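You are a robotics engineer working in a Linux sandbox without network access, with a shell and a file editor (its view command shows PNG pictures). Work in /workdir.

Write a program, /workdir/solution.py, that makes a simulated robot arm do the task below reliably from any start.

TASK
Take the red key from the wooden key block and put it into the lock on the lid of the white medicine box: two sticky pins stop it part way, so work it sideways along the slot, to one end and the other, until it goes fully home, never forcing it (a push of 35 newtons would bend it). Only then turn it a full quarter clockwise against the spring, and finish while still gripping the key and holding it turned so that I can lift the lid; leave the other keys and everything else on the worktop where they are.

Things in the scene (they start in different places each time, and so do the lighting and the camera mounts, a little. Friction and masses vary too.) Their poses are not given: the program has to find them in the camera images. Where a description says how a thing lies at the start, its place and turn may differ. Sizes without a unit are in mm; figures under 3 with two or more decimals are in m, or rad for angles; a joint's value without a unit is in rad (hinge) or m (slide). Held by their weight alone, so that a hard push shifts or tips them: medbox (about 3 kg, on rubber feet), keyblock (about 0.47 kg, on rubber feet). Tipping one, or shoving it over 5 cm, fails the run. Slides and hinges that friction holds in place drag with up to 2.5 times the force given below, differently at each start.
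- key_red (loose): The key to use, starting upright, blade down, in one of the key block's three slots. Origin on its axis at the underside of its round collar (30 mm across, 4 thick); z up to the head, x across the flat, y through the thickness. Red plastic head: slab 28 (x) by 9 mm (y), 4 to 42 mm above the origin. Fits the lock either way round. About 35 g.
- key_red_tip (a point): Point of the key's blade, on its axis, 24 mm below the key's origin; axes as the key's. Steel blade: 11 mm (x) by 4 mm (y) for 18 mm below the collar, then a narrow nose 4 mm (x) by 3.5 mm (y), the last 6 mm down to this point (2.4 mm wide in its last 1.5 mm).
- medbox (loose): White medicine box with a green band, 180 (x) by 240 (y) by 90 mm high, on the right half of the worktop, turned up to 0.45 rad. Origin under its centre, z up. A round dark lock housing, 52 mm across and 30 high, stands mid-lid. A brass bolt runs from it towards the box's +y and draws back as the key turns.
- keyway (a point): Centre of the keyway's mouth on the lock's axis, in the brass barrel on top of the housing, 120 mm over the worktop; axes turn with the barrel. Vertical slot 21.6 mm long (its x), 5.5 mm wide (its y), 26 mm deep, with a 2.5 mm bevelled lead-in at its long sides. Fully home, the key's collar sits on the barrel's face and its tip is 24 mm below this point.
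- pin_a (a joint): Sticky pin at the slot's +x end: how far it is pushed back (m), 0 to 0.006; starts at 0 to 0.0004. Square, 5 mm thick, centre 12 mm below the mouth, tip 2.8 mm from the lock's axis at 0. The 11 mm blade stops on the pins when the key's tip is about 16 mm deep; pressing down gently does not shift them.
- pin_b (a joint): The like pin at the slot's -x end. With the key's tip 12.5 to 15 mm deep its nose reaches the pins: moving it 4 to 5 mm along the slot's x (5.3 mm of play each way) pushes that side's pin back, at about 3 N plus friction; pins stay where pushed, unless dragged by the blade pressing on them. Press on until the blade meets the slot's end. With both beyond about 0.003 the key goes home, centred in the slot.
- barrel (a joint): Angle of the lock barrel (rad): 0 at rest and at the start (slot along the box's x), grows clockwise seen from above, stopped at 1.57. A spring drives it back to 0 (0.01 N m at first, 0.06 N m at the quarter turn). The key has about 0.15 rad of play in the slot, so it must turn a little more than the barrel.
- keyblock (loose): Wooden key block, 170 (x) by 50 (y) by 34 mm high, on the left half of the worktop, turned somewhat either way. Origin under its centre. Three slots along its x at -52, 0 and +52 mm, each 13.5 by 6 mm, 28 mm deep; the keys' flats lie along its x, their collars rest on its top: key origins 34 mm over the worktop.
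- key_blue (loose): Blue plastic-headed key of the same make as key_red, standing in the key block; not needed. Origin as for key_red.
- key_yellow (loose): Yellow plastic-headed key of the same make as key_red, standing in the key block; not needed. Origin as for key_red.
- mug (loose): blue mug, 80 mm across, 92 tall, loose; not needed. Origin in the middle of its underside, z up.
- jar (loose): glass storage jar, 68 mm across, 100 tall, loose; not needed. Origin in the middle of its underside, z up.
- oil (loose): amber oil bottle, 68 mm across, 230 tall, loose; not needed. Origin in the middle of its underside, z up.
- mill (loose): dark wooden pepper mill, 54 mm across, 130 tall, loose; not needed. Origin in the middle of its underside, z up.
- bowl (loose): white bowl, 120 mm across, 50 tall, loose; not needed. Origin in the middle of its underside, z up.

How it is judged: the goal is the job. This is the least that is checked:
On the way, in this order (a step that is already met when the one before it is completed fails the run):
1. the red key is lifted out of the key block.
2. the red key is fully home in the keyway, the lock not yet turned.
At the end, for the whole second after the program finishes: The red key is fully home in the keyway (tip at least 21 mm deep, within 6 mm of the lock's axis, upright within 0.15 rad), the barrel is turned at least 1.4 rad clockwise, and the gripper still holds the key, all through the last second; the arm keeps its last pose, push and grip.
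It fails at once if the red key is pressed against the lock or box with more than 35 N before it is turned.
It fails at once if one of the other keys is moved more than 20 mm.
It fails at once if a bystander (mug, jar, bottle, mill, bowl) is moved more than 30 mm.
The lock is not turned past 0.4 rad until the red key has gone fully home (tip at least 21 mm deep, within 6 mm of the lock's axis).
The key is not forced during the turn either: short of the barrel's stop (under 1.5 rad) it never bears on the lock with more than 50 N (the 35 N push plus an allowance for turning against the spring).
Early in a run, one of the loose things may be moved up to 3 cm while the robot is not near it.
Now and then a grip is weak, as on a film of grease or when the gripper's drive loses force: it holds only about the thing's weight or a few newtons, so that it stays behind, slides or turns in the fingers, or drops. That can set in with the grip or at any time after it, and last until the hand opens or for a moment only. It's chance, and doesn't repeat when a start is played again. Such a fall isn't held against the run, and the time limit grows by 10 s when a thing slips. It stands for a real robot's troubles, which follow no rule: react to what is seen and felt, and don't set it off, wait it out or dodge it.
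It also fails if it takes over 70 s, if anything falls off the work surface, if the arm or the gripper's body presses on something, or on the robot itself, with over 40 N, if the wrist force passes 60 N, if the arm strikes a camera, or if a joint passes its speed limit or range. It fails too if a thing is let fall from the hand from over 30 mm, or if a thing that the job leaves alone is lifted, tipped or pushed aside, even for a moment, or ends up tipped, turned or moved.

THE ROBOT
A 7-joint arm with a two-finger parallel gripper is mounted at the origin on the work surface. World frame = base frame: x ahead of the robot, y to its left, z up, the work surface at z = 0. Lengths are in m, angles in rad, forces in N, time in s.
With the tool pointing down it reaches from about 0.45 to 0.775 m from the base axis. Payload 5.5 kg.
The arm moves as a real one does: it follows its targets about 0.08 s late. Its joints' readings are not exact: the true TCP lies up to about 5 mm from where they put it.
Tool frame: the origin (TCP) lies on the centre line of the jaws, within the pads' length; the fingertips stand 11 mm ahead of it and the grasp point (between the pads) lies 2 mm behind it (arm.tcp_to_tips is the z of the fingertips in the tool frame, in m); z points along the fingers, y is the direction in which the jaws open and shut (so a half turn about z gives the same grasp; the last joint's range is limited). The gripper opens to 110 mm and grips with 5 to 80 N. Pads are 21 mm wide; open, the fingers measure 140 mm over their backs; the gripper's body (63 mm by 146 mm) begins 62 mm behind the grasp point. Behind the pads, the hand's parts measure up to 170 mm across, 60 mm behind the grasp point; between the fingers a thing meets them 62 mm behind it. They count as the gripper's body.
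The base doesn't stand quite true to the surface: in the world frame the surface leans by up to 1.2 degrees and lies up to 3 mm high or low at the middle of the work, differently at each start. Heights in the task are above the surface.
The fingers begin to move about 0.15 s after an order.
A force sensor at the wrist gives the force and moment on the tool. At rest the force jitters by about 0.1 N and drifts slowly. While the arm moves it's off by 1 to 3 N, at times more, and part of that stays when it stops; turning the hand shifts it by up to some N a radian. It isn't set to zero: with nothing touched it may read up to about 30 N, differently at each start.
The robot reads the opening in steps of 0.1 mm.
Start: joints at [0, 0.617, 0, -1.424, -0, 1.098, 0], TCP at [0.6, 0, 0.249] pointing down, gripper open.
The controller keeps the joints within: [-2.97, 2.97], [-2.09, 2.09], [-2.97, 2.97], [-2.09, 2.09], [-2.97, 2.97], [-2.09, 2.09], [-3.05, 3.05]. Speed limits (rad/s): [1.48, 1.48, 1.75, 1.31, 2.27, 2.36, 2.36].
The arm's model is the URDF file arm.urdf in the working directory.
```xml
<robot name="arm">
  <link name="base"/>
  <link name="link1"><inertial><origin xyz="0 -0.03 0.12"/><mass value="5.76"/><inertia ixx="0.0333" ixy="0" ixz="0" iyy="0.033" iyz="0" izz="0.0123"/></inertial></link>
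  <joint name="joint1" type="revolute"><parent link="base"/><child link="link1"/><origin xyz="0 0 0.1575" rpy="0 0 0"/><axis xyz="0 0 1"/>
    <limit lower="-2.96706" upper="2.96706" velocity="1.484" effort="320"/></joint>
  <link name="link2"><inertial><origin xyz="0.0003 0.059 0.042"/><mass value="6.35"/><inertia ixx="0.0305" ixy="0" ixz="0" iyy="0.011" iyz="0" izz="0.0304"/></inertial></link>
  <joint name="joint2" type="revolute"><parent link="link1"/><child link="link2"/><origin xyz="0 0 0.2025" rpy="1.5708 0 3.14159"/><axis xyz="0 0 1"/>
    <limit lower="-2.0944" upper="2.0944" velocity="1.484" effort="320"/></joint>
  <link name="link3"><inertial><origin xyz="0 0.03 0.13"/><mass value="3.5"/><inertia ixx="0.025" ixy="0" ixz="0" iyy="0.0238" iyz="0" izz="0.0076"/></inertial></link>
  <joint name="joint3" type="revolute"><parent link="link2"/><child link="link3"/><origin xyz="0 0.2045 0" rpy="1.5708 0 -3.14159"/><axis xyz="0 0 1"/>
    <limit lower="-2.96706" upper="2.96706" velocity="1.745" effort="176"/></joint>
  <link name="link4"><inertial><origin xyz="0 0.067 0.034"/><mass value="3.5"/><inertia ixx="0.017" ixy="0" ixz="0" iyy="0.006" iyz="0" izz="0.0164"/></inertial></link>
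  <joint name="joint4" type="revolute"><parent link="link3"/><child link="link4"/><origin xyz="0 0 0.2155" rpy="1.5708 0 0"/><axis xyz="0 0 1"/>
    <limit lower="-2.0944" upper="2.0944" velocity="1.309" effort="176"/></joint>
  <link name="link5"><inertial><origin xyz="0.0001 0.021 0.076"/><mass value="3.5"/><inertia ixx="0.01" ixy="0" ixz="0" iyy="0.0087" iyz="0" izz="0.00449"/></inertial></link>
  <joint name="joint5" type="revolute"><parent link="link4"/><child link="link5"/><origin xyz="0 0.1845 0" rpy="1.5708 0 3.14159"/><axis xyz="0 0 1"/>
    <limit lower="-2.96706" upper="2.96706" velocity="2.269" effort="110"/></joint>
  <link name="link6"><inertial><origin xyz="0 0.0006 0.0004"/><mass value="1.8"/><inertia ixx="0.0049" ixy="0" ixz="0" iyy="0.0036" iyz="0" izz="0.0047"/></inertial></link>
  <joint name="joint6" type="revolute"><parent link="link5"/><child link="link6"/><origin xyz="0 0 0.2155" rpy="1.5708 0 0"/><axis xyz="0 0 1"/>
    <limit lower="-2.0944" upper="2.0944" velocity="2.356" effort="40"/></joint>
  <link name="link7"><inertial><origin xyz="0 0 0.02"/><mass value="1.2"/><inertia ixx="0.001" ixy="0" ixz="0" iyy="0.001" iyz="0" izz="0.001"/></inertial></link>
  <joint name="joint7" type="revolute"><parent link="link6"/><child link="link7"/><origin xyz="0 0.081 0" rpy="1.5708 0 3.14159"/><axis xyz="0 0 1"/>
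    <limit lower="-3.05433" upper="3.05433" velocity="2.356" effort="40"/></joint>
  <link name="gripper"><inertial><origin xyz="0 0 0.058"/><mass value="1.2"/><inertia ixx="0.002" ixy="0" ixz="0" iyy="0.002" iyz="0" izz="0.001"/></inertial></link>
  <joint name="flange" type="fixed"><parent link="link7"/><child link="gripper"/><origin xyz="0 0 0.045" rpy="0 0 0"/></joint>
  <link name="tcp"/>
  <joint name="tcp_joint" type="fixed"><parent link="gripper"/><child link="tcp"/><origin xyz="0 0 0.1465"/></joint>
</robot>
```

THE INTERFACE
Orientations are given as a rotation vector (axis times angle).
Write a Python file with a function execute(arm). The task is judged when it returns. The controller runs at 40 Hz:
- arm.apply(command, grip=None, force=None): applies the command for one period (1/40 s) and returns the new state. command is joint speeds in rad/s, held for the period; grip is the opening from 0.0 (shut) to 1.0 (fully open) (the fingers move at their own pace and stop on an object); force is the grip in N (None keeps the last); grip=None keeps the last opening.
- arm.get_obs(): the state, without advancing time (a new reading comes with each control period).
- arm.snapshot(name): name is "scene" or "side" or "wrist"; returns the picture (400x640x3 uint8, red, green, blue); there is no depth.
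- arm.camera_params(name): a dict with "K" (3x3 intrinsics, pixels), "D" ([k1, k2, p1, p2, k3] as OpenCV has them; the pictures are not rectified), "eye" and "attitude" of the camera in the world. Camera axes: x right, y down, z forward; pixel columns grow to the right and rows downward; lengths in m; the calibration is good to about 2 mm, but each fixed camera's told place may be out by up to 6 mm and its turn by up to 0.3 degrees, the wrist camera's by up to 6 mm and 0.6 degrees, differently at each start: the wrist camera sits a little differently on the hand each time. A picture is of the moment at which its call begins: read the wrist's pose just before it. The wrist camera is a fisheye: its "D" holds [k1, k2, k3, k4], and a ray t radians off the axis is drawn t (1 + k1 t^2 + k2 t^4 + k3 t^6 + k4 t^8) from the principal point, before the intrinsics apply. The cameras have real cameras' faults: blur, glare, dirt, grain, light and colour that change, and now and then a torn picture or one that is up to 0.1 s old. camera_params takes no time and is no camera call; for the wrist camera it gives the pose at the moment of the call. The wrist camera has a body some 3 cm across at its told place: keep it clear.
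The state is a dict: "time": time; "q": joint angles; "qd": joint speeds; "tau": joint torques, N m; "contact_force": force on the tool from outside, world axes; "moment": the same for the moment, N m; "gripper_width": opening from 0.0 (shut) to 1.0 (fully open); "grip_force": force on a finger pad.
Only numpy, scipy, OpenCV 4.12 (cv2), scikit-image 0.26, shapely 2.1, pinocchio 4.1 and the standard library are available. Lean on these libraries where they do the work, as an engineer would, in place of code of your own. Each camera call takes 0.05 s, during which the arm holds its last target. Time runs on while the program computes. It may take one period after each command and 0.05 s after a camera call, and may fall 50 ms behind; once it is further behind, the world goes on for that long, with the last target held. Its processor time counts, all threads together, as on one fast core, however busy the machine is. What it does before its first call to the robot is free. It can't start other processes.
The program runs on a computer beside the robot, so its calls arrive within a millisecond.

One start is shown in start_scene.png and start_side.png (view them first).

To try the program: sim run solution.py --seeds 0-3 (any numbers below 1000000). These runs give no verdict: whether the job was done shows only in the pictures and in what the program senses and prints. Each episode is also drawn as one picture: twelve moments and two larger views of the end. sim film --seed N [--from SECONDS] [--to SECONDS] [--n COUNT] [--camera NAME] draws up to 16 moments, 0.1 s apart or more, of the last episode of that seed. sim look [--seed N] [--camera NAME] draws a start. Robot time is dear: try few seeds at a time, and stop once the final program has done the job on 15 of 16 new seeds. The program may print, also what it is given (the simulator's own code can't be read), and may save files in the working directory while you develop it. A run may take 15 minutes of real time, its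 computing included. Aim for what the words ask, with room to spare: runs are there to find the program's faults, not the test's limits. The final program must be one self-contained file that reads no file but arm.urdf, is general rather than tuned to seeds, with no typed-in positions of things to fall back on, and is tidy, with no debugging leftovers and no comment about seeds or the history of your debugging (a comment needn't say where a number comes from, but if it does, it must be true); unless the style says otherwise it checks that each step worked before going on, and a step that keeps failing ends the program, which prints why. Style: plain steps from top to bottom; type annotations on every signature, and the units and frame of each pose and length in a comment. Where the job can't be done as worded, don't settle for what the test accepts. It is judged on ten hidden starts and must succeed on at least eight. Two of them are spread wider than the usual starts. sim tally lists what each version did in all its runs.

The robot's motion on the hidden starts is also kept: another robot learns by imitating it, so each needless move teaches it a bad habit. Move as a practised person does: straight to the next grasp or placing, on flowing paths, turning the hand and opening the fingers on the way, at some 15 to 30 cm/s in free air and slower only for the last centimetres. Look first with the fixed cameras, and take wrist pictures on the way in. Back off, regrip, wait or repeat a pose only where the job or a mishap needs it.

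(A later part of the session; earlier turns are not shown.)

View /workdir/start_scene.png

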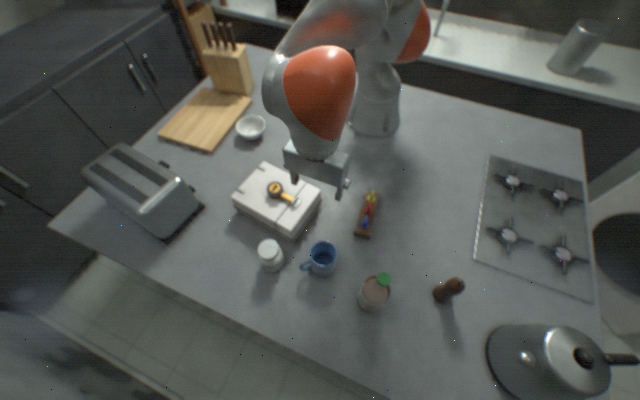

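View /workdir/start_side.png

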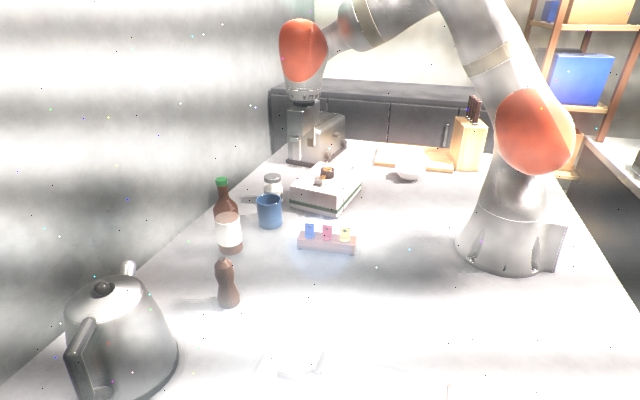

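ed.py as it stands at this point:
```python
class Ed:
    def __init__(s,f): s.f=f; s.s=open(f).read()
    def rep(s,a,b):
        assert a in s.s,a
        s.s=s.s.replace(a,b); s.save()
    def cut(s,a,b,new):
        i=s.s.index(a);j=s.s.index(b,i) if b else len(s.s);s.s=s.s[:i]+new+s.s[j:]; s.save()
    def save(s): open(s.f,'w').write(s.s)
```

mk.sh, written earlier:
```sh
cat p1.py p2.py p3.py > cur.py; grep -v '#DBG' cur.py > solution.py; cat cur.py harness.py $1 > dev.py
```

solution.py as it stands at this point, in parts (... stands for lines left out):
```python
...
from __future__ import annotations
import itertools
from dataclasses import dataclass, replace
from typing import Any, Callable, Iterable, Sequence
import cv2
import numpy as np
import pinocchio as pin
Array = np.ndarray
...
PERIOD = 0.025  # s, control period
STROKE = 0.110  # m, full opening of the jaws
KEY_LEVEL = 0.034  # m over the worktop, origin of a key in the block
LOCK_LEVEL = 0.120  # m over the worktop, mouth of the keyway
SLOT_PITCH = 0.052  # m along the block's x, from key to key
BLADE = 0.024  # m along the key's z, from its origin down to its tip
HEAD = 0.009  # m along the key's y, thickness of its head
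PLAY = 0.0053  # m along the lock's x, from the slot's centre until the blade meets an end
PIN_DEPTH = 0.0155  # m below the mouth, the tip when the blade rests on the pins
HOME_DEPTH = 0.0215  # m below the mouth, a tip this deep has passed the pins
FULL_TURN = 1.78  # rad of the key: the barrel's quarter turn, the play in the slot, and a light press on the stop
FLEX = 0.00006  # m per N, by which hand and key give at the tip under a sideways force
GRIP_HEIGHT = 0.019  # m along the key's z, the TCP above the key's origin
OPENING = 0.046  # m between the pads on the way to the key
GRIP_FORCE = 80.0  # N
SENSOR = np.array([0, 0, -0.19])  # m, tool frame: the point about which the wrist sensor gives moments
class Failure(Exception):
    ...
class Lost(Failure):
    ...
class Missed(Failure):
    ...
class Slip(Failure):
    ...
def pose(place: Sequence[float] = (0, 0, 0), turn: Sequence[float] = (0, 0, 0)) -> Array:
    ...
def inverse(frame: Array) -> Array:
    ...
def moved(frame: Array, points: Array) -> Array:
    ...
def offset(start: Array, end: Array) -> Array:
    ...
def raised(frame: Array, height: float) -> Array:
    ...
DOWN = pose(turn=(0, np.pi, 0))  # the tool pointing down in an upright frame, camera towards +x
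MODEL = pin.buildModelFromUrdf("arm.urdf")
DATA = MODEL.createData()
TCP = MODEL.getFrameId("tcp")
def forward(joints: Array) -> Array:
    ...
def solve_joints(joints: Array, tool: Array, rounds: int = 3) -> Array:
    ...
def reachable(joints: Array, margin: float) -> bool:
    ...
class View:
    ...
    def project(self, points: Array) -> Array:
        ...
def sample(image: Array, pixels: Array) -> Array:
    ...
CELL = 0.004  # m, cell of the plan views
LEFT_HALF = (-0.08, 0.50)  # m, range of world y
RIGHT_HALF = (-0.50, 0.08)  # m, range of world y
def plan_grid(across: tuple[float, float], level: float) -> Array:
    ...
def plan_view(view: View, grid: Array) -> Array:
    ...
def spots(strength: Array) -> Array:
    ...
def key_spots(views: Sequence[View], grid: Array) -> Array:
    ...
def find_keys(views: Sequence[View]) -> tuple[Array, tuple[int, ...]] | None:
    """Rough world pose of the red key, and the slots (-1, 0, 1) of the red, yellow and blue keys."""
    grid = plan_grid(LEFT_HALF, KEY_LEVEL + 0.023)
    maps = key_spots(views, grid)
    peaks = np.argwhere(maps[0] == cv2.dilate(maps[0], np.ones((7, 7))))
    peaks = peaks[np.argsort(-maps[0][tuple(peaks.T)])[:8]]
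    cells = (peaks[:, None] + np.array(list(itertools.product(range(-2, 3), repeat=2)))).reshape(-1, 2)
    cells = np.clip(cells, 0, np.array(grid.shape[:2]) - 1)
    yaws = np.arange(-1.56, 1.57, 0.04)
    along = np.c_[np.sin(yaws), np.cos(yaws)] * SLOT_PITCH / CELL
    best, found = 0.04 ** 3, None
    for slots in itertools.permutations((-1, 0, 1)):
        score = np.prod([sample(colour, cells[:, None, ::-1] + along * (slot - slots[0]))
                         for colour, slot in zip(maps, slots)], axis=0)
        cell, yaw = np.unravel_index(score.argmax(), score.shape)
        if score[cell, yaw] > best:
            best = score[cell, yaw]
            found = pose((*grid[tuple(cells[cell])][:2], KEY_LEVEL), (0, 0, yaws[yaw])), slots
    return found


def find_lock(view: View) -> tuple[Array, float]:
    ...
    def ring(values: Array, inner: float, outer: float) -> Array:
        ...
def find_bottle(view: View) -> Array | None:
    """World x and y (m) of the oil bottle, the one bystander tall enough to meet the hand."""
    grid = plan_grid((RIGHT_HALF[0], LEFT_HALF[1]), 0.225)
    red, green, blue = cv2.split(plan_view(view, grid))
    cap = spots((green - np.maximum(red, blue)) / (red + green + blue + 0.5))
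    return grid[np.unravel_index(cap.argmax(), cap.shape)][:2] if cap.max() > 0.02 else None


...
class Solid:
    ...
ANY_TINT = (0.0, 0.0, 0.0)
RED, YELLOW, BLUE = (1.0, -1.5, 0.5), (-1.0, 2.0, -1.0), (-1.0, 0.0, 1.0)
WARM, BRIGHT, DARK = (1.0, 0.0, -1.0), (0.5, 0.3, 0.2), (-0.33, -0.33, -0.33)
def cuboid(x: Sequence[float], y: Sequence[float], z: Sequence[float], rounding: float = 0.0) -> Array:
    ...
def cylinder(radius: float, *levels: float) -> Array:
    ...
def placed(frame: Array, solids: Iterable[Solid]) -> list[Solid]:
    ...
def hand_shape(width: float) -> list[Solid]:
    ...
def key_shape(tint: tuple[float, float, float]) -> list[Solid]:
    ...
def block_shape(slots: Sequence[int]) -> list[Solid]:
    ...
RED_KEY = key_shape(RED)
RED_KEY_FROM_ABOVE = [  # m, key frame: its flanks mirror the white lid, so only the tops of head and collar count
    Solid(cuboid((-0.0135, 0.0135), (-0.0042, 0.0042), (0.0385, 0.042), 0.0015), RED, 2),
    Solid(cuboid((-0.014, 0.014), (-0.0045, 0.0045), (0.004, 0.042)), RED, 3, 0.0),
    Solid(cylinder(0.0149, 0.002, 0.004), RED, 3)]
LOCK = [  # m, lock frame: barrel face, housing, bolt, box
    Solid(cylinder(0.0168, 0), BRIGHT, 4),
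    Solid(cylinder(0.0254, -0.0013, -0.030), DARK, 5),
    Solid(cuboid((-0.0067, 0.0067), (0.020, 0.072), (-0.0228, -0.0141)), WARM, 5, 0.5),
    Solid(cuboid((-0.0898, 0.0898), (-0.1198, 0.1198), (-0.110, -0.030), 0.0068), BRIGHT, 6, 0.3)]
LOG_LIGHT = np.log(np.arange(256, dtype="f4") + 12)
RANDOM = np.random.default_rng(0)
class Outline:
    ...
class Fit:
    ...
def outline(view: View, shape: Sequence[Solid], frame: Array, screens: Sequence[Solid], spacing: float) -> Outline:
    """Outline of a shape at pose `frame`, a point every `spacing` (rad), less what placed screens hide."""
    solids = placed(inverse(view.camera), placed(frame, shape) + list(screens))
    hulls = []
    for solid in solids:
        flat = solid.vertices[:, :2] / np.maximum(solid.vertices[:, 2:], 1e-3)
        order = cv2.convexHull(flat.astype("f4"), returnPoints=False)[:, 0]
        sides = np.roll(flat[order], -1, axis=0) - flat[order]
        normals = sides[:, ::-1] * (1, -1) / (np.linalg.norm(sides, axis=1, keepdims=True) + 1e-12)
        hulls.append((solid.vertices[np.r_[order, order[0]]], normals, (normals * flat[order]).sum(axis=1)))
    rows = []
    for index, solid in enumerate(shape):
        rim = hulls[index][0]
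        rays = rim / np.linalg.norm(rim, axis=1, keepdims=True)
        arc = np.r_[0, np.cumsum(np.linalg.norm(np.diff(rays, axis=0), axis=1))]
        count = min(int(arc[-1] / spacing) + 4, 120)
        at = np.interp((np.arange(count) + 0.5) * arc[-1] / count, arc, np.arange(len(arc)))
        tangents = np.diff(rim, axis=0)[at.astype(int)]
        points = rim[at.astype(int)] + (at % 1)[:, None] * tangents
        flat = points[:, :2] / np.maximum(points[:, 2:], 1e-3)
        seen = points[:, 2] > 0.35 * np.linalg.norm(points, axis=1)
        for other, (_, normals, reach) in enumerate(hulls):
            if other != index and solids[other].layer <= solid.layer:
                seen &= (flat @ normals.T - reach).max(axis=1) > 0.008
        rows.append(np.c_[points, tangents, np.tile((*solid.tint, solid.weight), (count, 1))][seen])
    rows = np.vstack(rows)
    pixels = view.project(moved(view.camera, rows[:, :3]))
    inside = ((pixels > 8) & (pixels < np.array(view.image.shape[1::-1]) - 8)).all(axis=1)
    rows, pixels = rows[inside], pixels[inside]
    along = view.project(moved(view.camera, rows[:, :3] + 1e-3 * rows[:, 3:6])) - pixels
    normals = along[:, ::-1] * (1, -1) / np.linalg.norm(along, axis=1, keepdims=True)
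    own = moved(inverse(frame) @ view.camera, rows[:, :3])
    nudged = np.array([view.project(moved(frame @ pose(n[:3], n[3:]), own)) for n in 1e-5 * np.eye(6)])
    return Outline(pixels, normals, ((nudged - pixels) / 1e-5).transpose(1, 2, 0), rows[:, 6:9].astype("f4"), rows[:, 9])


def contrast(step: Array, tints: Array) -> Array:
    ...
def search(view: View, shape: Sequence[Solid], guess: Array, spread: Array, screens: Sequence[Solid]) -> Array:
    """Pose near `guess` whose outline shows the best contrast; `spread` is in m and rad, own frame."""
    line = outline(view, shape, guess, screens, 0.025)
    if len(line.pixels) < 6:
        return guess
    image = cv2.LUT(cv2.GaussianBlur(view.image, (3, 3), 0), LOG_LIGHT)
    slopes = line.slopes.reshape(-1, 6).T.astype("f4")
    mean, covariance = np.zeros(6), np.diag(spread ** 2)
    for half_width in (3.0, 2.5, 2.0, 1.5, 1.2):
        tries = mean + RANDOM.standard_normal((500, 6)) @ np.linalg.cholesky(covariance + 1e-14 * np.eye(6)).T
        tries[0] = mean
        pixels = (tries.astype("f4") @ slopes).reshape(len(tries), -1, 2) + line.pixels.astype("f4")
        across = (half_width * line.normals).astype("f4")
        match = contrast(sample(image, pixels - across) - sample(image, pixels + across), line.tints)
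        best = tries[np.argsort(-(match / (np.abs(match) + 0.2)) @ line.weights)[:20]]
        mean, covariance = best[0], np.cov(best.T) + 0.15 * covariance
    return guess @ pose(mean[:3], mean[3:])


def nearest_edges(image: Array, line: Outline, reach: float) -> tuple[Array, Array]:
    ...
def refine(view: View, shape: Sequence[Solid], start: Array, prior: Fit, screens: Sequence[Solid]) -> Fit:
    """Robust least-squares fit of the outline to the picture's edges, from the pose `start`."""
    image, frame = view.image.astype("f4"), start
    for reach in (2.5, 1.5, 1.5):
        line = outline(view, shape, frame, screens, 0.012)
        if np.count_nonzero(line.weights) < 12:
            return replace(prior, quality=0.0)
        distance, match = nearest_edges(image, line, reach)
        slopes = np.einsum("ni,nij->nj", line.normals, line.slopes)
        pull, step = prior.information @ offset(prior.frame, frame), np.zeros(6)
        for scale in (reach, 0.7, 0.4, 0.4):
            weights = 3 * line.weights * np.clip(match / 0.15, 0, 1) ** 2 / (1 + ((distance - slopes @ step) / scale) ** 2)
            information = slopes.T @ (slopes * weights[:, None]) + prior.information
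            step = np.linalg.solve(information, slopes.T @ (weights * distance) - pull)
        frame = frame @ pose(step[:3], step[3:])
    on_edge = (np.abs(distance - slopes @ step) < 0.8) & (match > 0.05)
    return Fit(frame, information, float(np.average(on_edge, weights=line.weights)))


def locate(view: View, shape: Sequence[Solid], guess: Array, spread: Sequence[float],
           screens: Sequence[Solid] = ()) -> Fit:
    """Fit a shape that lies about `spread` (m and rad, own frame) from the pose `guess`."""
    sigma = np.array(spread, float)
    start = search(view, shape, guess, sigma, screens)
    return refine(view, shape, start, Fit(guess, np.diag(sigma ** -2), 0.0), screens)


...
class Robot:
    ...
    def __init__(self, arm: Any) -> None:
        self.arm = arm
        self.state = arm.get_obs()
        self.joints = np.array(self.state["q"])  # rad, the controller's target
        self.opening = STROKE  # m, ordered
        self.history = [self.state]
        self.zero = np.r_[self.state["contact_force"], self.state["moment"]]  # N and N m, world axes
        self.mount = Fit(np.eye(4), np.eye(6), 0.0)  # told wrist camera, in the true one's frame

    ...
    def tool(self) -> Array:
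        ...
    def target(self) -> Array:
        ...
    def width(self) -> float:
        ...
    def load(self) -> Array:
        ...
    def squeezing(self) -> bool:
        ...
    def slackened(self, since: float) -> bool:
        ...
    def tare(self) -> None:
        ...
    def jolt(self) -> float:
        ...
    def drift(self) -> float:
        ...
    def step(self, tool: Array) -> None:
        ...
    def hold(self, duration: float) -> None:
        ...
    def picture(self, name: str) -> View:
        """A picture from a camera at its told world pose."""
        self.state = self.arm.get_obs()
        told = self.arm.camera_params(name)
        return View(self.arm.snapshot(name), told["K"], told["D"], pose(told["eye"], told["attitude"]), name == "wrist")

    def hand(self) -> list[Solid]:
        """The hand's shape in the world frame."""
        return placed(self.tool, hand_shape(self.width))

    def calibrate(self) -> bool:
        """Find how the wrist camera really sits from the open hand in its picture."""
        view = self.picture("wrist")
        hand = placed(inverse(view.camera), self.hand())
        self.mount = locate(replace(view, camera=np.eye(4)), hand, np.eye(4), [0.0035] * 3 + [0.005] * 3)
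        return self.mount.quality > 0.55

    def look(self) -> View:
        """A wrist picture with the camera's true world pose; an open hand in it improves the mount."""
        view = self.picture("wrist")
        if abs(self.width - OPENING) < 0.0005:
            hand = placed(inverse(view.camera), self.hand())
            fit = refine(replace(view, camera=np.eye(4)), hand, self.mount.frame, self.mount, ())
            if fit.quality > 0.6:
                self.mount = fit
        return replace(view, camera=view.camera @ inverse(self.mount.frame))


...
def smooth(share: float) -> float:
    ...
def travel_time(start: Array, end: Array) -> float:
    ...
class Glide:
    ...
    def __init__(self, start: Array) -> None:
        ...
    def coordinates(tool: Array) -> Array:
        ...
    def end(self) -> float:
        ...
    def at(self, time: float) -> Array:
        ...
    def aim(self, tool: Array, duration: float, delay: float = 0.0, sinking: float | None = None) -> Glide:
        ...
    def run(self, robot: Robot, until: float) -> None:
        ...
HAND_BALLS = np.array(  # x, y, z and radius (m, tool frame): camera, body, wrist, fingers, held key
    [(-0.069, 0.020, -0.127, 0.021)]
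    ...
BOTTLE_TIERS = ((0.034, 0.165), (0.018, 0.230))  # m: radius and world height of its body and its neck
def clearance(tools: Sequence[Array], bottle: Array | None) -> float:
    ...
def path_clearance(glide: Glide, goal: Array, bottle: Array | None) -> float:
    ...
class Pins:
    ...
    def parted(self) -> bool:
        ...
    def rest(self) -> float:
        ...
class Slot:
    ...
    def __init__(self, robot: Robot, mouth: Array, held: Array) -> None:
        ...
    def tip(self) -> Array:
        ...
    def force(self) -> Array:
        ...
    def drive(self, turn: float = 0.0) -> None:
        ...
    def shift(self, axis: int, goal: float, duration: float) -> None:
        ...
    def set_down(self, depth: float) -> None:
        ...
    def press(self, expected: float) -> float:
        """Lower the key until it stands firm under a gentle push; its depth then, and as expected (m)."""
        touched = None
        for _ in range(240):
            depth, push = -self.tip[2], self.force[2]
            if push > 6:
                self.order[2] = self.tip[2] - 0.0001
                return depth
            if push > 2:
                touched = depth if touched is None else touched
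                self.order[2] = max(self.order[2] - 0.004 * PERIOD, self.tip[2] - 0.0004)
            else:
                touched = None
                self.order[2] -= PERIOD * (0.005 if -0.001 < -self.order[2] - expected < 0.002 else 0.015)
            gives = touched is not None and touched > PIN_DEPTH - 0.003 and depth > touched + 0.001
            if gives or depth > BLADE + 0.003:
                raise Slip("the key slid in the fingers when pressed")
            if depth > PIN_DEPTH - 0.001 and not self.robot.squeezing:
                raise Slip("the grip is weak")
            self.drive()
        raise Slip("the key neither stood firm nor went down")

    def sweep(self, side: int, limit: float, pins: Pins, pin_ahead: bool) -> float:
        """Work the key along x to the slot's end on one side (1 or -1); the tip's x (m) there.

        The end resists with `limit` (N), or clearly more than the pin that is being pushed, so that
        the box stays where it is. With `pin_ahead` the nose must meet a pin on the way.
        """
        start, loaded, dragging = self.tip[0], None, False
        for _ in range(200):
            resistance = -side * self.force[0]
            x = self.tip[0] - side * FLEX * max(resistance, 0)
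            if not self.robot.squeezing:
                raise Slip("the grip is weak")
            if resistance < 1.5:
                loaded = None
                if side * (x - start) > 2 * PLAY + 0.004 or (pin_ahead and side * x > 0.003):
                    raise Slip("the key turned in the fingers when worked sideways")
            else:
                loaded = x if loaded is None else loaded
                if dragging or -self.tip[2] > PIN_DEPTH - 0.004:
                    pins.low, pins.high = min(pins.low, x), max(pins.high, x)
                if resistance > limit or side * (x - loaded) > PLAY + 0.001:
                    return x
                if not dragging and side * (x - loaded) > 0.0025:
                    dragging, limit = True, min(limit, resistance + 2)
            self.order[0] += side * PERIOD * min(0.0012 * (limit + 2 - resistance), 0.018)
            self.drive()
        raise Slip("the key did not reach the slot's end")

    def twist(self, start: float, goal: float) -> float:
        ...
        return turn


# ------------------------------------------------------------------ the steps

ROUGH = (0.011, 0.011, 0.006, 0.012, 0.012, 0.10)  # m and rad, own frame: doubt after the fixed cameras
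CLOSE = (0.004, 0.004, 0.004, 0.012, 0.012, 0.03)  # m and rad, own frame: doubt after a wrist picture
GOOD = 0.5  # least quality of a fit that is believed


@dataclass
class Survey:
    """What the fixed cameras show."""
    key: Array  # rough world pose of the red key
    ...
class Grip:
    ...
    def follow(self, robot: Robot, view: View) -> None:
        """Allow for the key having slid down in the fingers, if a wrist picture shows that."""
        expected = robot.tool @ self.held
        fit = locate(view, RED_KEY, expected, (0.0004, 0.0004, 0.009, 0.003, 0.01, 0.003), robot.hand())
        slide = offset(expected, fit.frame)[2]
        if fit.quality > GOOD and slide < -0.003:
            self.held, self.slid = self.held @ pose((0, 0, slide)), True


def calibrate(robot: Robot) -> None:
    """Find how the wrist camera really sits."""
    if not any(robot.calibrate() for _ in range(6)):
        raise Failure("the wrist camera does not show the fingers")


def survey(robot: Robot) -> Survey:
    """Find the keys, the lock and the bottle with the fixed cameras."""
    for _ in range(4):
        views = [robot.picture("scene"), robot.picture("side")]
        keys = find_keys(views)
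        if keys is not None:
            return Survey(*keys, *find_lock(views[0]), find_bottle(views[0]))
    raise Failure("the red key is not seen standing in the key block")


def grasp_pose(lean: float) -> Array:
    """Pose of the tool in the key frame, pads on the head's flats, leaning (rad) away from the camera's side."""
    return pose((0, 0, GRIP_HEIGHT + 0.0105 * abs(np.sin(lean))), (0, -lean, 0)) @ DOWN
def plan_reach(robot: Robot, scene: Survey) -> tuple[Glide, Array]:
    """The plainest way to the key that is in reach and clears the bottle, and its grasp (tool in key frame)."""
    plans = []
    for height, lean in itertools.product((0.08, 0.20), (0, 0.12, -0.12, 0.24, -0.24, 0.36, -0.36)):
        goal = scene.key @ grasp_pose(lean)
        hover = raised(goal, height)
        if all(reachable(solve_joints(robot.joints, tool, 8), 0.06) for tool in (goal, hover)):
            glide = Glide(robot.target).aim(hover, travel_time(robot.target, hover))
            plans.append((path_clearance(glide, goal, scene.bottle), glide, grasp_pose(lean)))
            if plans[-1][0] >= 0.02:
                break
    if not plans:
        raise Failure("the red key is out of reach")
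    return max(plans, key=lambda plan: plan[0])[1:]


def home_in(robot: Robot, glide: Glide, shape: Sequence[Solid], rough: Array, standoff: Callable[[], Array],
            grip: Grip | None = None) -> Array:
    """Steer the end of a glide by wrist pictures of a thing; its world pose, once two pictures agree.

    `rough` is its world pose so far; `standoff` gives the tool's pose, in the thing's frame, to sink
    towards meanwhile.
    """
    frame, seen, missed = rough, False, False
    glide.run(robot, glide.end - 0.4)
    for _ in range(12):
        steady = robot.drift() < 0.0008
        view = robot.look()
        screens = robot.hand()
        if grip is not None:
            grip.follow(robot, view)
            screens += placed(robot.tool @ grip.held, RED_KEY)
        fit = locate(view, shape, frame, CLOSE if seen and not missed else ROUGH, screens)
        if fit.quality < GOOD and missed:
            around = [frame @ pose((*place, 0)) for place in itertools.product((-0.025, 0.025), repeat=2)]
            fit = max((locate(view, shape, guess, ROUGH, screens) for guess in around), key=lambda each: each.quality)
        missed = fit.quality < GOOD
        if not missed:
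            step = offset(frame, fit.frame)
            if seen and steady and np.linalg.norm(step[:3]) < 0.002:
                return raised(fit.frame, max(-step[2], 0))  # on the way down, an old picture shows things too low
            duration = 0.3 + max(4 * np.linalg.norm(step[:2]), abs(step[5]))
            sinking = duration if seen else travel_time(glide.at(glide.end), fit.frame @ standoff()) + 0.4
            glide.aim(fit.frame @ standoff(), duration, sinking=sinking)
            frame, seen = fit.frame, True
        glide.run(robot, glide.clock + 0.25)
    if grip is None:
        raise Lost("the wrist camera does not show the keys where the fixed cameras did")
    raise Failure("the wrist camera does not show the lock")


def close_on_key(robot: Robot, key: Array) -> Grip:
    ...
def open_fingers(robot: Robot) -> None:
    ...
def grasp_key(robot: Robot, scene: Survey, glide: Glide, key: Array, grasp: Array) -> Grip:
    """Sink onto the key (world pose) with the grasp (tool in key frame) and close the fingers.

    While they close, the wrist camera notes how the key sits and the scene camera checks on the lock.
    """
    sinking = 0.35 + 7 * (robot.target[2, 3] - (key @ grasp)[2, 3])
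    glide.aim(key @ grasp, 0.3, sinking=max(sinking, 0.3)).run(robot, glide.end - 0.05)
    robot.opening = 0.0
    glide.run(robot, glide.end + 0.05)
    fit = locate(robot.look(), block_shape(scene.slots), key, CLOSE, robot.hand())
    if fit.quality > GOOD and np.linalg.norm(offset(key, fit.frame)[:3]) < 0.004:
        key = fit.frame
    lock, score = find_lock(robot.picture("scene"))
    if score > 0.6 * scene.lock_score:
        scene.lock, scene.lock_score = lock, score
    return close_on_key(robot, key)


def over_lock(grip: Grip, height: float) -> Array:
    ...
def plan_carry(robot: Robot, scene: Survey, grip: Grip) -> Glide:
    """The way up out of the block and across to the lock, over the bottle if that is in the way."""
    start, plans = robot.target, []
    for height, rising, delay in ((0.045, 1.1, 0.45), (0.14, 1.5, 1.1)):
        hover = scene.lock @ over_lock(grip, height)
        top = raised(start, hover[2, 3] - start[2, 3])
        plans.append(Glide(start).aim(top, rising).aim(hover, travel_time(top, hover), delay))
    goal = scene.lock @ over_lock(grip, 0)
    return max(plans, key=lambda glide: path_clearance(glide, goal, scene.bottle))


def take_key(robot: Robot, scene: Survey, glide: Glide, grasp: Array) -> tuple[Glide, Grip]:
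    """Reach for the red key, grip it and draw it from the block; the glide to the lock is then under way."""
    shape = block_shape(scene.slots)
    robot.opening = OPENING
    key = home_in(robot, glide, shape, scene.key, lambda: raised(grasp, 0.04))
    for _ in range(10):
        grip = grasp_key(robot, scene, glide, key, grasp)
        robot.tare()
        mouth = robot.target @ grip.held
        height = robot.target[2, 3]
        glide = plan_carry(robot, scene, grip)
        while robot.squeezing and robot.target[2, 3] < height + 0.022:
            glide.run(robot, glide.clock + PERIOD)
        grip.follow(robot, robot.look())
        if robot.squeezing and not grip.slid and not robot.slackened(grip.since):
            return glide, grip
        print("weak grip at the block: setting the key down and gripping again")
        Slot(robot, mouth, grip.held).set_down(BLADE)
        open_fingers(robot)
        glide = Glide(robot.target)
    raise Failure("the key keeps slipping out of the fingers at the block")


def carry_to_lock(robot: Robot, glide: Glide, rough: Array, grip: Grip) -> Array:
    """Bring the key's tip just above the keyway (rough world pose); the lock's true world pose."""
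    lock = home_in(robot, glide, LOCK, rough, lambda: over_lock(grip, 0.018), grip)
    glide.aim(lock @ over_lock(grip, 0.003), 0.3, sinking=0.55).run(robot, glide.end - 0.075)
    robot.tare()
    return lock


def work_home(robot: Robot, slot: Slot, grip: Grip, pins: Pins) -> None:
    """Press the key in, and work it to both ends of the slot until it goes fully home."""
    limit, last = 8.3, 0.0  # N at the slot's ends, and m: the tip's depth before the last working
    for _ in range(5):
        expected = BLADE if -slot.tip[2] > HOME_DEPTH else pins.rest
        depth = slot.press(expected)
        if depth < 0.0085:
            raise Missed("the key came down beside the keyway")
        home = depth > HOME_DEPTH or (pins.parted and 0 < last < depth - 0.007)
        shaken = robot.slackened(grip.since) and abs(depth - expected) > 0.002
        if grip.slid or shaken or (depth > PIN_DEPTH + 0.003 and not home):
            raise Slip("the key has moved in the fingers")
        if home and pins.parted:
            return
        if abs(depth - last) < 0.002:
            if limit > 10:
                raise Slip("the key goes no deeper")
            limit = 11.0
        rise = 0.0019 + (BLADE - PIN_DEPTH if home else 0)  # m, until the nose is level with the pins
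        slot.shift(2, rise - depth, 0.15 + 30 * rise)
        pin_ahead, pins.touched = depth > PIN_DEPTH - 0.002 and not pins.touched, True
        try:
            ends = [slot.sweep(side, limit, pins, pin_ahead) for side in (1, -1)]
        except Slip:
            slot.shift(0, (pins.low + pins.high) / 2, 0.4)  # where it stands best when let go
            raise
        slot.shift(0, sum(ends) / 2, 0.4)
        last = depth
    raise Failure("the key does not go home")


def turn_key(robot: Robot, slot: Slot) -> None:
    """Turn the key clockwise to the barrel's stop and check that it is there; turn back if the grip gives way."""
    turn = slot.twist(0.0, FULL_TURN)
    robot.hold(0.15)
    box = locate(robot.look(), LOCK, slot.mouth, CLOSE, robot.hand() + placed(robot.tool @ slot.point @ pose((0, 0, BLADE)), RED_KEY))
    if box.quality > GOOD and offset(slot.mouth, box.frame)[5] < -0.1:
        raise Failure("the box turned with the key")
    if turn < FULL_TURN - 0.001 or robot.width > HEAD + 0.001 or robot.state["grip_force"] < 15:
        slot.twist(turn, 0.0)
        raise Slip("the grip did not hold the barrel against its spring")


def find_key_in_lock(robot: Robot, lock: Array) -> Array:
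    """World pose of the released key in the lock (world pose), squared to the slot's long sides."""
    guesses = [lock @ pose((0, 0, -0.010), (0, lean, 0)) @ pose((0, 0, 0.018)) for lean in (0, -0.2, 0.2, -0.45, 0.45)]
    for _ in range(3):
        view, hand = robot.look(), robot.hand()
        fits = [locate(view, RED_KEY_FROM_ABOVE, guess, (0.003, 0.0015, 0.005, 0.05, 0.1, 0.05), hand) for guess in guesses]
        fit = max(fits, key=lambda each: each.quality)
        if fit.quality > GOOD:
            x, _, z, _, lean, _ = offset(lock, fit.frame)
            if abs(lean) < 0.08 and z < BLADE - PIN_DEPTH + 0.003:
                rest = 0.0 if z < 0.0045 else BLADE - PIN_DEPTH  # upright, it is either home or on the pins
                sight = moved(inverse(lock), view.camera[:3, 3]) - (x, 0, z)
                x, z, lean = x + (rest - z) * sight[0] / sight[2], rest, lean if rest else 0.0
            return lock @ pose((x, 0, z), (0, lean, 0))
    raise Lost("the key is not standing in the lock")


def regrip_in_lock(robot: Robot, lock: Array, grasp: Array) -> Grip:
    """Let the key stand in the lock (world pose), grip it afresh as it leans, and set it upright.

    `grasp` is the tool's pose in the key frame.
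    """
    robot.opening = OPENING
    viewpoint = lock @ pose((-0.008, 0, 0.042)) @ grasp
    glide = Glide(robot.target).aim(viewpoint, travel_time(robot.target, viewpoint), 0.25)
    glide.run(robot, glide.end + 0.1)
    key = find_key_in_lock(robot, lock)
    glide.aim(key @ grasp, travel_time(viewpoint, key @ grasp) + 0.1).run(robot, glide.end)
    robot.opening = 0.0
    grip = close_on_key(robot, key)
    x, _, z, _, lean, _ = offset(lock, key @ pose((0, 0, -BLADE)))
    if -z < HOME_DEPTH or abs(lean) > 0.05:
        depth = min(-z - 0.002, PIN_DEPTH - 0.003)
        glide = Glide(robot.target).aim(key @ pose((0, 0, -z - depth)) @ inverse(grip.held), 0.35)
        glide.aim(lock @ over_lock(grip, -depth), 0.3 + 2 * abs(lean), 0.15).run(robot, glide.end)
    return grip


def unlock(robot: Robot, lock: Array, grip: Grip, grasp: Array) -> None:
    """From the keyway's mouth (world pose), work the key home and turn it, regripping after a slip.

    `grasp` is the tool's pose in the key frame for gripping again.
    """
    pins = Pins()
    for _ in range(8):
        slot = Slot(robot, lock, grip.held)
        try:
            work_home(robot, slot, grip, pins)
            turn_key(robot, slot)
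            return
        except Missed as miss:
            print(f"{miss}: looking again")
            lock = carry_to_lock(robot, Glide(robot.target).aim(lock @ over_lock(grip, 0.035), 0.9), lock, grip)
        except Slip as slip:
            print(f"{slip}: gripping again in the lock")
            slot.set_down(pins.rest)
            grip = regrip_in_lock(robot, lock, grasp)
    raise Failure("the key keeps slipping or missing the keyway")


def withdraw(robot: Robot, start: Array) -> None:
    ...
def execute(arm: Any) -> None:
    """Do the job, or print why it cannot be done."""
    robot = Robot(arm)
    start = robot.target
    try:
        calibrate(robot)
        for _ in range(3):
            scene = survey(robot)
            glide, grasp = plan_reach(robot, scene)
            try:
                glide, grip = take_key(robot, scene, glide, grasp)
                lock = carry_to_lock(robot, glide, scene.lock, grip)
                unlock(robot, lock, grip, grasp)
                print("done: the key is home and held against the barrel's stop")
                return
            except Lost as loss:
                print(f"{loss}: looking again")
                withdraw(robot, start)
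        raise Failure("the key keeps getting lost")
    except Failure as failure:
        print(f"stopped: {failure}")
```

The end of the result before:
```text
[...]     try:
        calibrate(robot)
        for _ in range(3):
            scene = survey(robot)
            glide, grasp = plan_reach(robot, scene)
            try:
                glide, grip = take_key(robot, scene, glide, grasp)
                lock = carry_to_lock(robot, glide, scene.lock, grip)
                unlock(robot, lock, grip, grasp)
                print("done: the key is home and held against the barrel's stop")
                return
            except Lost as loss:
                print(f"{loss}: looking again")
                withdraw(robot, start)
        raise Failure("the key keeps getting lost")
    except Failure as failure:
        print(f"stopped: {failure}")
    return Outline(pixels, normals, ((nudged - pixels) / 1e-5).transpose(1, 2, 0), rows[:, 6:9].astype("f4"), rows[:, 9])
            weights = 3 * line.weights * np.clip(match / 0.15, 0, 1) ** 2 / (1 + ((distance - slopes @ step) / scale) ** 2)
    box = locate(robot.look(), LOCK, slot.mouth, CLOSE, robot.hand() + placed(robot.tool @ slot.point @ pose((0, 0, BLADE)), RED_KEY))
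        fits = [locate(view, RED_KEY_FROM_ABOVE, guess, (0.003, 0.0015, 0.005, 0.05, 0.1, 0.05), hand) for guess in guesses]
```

```bash
cd /workdir; python3 - <<'E'
from ed import Ed
e=Ed('p1.py')
e.rep('''    return Outline(pixels, normals, ((nudged - pixels) / 1e-5).transpose(1, 2, 0), rows[:, 6:9].astype("f4"), rows[:, 9])''','''    slopes = ((nudged - pixels) / 1e-5).transpose(1, 2, 0)
    return Outline(pixels, normals, slopes, rows[:, 6:9].astype("f4"), rows[:, 9])''')
e.rep('''        for scale in (reach, 0.7, 0.4, 0.4):
            weights = 3 * line.weights * np.clip(match / 0.15, 0, 1) ** 2 / (1''','''        trust = 3 * line.weights * np.clip(match / 0.15, 0, 1) ** 2
        for scale in (reach, 0.7, 0.4, 0.4):  # pixels
            weights = trust / (1''')
e.rep("for reach in (2.5, 1.5, 1.5):","for reach in (2.5, 1.5, 1.5):  # pixels")
e.rep("for half_width in (3.0, 2.5, 2.0, 1.5, 1.2):","for half_width in (3.0, 2.5, 2.0, 1.5, 1.2):  # pixels")
e.rep("KEY_LEVEL + 0.023)","KEY_LEVEL + 0.023)  # m, world height of the middle of the heads")
e.rep("LEFT_HALF[1]), 0.225)","LEFT_HALF[1]), 0.225)  # m, world height of its green cap")
e.rep('"""Fit a shape that lies about `spread` (m and rad, own frame) from the pose `guess`."""','"""Fit a shape that lies about `spread` (m and rad, own frame) from `guess` (in the view\'s frame)."""')
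e.rep('''from the pose `start`."""''','''from `start` (in the view's frame)."""''')
e.rep('''"""Pose near `guess` whose outline shows the best contrast; `spread` is in m and rad, own frame."""''','''"""Pose (view's frame) within about `spread` (m and rad, own frame) of `guess` with the best contrast."""''')
e.rep('''"""Outline of a shape at pose `frame`, a point every `spacing` (rad), less what placed screens hide."""''','''"""Outline of a shape at `frame` (view's frame), a point every `spacing` (rad), less what screens hide."""''')
e=Ed('p2.py')
e.cut("    def calibrate(self)","    def look(self)","")
e.rep('''        self.state = self.arm.get_obs()
        told = self.arm.camera_params(name)
        return View(self.arm.snapshot(name), told["K"], told["D"], pose(told["eye"], told["attitude"]), name == "wrist")''','''        self.state = self.arm.get_obs()
        told = self.arm.camera_params(name)
        camera = pose(told["eye"], told["attitude"])
        return View(self.arm.snapshot(name), told["K"], told["D"], camera, name == "wrist")''')
e.rep("        self.arm = arm\n",'        """Start from the arm at rest with its hand open."""\n        self.arm = arm\n')
e=Ed('p3.py')
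e.cut("def calibrate(","def survey(",'''def calibrate(robot: Robot) -> None:
    """Find how the wrist camera really sits, from the open hand in its picture."""
    for _ in range(6):
        view = robot.picture("wrist")
        hand = placed(inverse(view.camera), robot.hand())  # m, frame of the told camera
        fit = locate(replace(view, camera=np.eye(4)), hand, np.eye(4), MOUNT)
        robot.mount = max(robot.mount, fit, key=lambda each: each.quality)
        if fit.quality > 0.75:
            return
    if robot.mount.quality < GOOD:
        raise Failure("the wrist camera does not show the fingers")


''')
e.rep("GOOD = 0.5 ",'''MOUNT = (0.0035, 0.0035, 0.0035, 0.005, 0.005, 0.005)  # m and rad, camera frame: doubt about its mount
SLID = (0.0004, 0.0004, 0.009, 0.003, 0.01, 0.003)  # m and rad, key frame: doubt about a held key
RELEASED = (0.003, 0.0015, 0.005, 0.05, 0.1, 0.05)  # m and rad, key frame: doubt about a key left in the lock
GOOD = 0.5 ''')
e.rep("expected, (0.0004, 0.0004, 0.009, 0.003, 0.01, 0.003), robot","expected, SLID, robot")
e.rep("guess, (0.003, 0.0015, 0.005, 0.05, 0.1, 0.05), hand","guess, RELEASED, hand")
e.rep("slide = offset(expected, fit.frame)[2]\n","slide = offset(expected, fit.frame)[2]  # m, up the key's z\n")
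e.rep("pin_ahead and side * x > 0.003)","pin_ahead and side * x > 0.0033)")
e.rep('''"""Lower the key until it stands firm under a gentle push; its depth then, and as expected (m)."""
        touched = None''','''"""Lower the key, slowest near the `expected` depth (m), until it stands firm; the tip's depth (m)."""
        touched = None  # m, depth at first touch''')
e.rep("depth, push = -self.tip[2], self.force[2]","depth, push = -self.tip[2], self.force[2]  # m and N")
e.rep("start, loaded, dragging = self.tip[0], None, False","start, loaded, dragging = self.tip[0], None, False  # m: x at the start, and where resistance began")
e.rep("    for height, lean in itertools.product((0.08, 0.20), (0, 0.12, -0.12, 0.24, -0.24, 0.36, -0.36)):",
"    heights = (0.08, 0.20)  # m above the grasp, where the approach turns downwards\n    leans = (0, 0.12, -0.12, 0.24, -0.24, 0.36, -0.36)  # rad\n    for height, lean in itertools.product(heights, leans):")
e.rep("(0.14, 1.5, 1.1)):","(0.14, 1.5, 1.1)):  # m of the tip over the keyway, s, s")
e.rep("lambda: raised(grasp, 0.04))","lambda: raised(grasp, 0.04))  # m: fingertips just above the head")
e.rep("        mouth = robot.target @ grip.held\n        height = robot.target[2, 3]\n","        mouth = robot.target @ grip.held  # world pose of the key's slot\n        drawn = robot.target[2, 3] + 0.022  # m, world height of the TCP just before the blade leaves it\n")
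e.rep("< height + 0.022:","< drawn:")
e.rep("        if depth < 0.0085:\n","        if depth < 0.0085:  # m: short of the pins' tops, where the key could not stand by itself\n")
e.rep('''        if home and pins.parted:
''','''        if home and pins.parted:
            print(f"the key is home, its tip {depth * 1000:.1f} mm deep")
''')
e.rep('''    box = locate(robot.look(), LOCK, slot.mouth, CLOSE, robot.hand() + placed(robot.tool @ slot.point @ pose((0, 0, BLADE)), RED_KEY))
''','''    view = robot.look()
    box = locate(view, LOCK, slot.mouth, CLOSE, robot.hand() + placed(robot.tool @ grip.held, RED_KEY))
''')
e.rep("def turn_key(robot: Robot, slot: Slot)","def turn_key(robot: Robot, slot: Slot, grip: Grip)");e.rep("turn_key(robot, slot)","turn_key(robot, slot, grip)")
e.rep('''against its spring")
''','''against its spring")
    angle = -offset(box.frame, robot.tool @ grip.held)[5]  # rad, clockwise from the box's x
    print(f"the key is turned {angle:.2f} rad, its tip {-slot.tip[2] * 1000:.1f} mm deep")
''')
e.rep('''    guesses = [lock @ pose((0, 0, -0.010), (0, lean, 0)) @ pose((0, 0, 0.018)) for lean in (0, -0.2, 0.2, -0.45, 0.45)]''','''    pivot = lock @ pose((0, 0, -0.010))  # m: a leaning key tips about the top of the pins
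    guesses = [pivot @ pose(turn=(0, lean, 0)) @ pose((0, 0, 0.018)) for lean in (0, -0.2, 0.2, -0.45, 0.45)]''')
e.rep("x, _, z, _, lean, _ = offset(lock, fit.frame)","x, _, z, _, lean, _ = offset(lock, fit.frame)  # m and rad, the key's origin in the lock frame")
e.rep("pose((0, 0, -BLADE)))\n    print('regrip'","pose((0, 0, -BLADE)))  # m and rad, the tip in the lock frame\n    print('regrip'")
e.rep("0.042)) @ grasp","0.042)) @ grasp  # m, lock frame: the camera sees the whole head from here")
e.rep("depth = min(-z - 0.002, PIN_DEPTH - 0.003)","depth = min(-z - 0.002, PIN_DEPTH - 0.003)  # m below the mouth: the blade is clear of the pins")
e.rep("    sinking = 0.35 + 7 * (robot.target[2, 3] - (key @ grasp)[2, 3])","    sinking = 0.35 + 7 * (robot.target[2, 3] - (key @ grasp)[2, 3])  # s")
e.rep("            step = offset(frame, fit.frame)\n","            step = offset(frame, fit.frame)  # m and rad, the thing's frame\n")
e.rep("steady = robot.drift() < 0.0008","steady = robot.drift() < 0.0008  # m")
e.rep('''    """Bring the key's tip just above the keyway (rough world pose); the lock's true world pose."""''','''    """Bring the key's tip to 3 mm above the keyway (rough world pose); the lock's world pose as seen."""''')
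e.rep("    start = robot.target\n    try","    start = robot.target  # world pose of the tool\n    try")
E
sh mk.sh; awk 'length>120' solution.py; wc -l solution.py; python3 -m pyflakes solution.py 2>&1 | head; sim run solution.py --seeds 100-107
```

```text
1082 solution.py
seed 100: ran (22.85 s)
  peaks (forces smoothed over 0.04 s; joint_speed as a share of its limit): {'wrist_N': 9.95, 'joint_speed': 0.76}
  printed:
    the key has moved in the fingers: gripping again in the lock
    the grip is weak: gripping again in the lock
    the key is home, its tip 24.0 mm deep
    the key is turned 1.78 rad, its tip 23.9 mm deep
    done: the key is home and held against the barrel's stop
seed 101: ran (6.65 s)
  peaks (forces smoothed over 0.04 s; joint_speed as a share of its limit): {'wrist_N': 7.78, 'joint_speed': 0.56}
  printed:
    stopped: the next pose is out of the arm's reach
seed 102: ran (14.3 s)
  peaks (forces smoothed over 0.04 s; joint_speed as a share of its limit): {'wrist_N': 10.2, 'joint_speed': 0.75}
  printed:
    the key is home, its tip 23.0 mm deep
    the key is turned 1.78 rad, its tip 22.9 mm deep
    done: the key is home and held against the barrel's stop
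seed 103: ran (15.12 s)
  peaks (forces smoothed over 0.04 s; joint_speed as a share of its limit): {'wrist_N': 7.68, 'joint_speed': 0.76}
  printed:
    the key is home, its tip 24.3 mm deep
    the key is turned 1.78 rad, its tip 24.2 mm deep
    done: the key is home and held against the barrel's stop
seed 104: ran (15.97 s)
  peaks (forces smoothed over 0.04 s; joint_speed as a share of its limit): {'wrist_N': 8.21, 'joint_speed': 0.76}
  printed:
    the key is home, its tip 24.1 mm deep
    the key is turned 1.78 rad, its tip 24.0 mm deep
    done: the key is home and held against the barrel's stop
seed 105: ran (17.92 s)
  peaks (forces smoothed over 0.04 s; joint_speed as a share of its limit): {'wrist_N': 9.97, 'joint_speed': 0.76}
  printed:
    the key has moved in the fingers: gripping again in the lock
    the key is home, its tip 24.0 mm deep
    the key is turned 1.78 rad, its tip 23.8 mm deep
    done: the key is home and held against the barrel's stop
seed 106: ran (14.15 s)
  peaks (forces smoothed over 0.04 s; joint_speed as a share of its limit): {'wrist_N': 7.63, 'joint_speed': 0.76}
  printed:
    the key is home, its tip 24.0 mm deep
    the key is turned 1.77 rad, its tip 23.9 mm deep
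    done: the key is home and held against the barrel's stop
seed 107: ran (16.3 s)
  peaks (forces smoothed over 0.04 s; joint_speed as a share of its limit): {'wrist_N': 10.1, 'joint_speed': 0.76}
  printed:
    the key has moved in the fingers: gripping again in the lock
    the key is home, its tip 24.0 mm deep
    the key is turned 1.78 rad, its tip 23.9 mm deep
    done: the key is home and held against the barrel's stop
seed 100 drawn, picture: /workdir/pics/film_62_100.png
seed 101 drawn, picture: /workdir/pics/film_62_101.png
seed 102 drawn, picture: /workdir/pics/film_62_102.png
seed 103 drawn, picture: /workdir/pics/film_62_103.png
seed 104 drawn, picture: /workdir/pics/film_62_104.png
seed 105 drawn, picture: /workdir/pics/film_62_105.png
seed 106 drawn, picture: /workdir/pics/film_62_106.png
seed 107 drawn, picture: /workdir/pics/film_62_107.png
8 run
```

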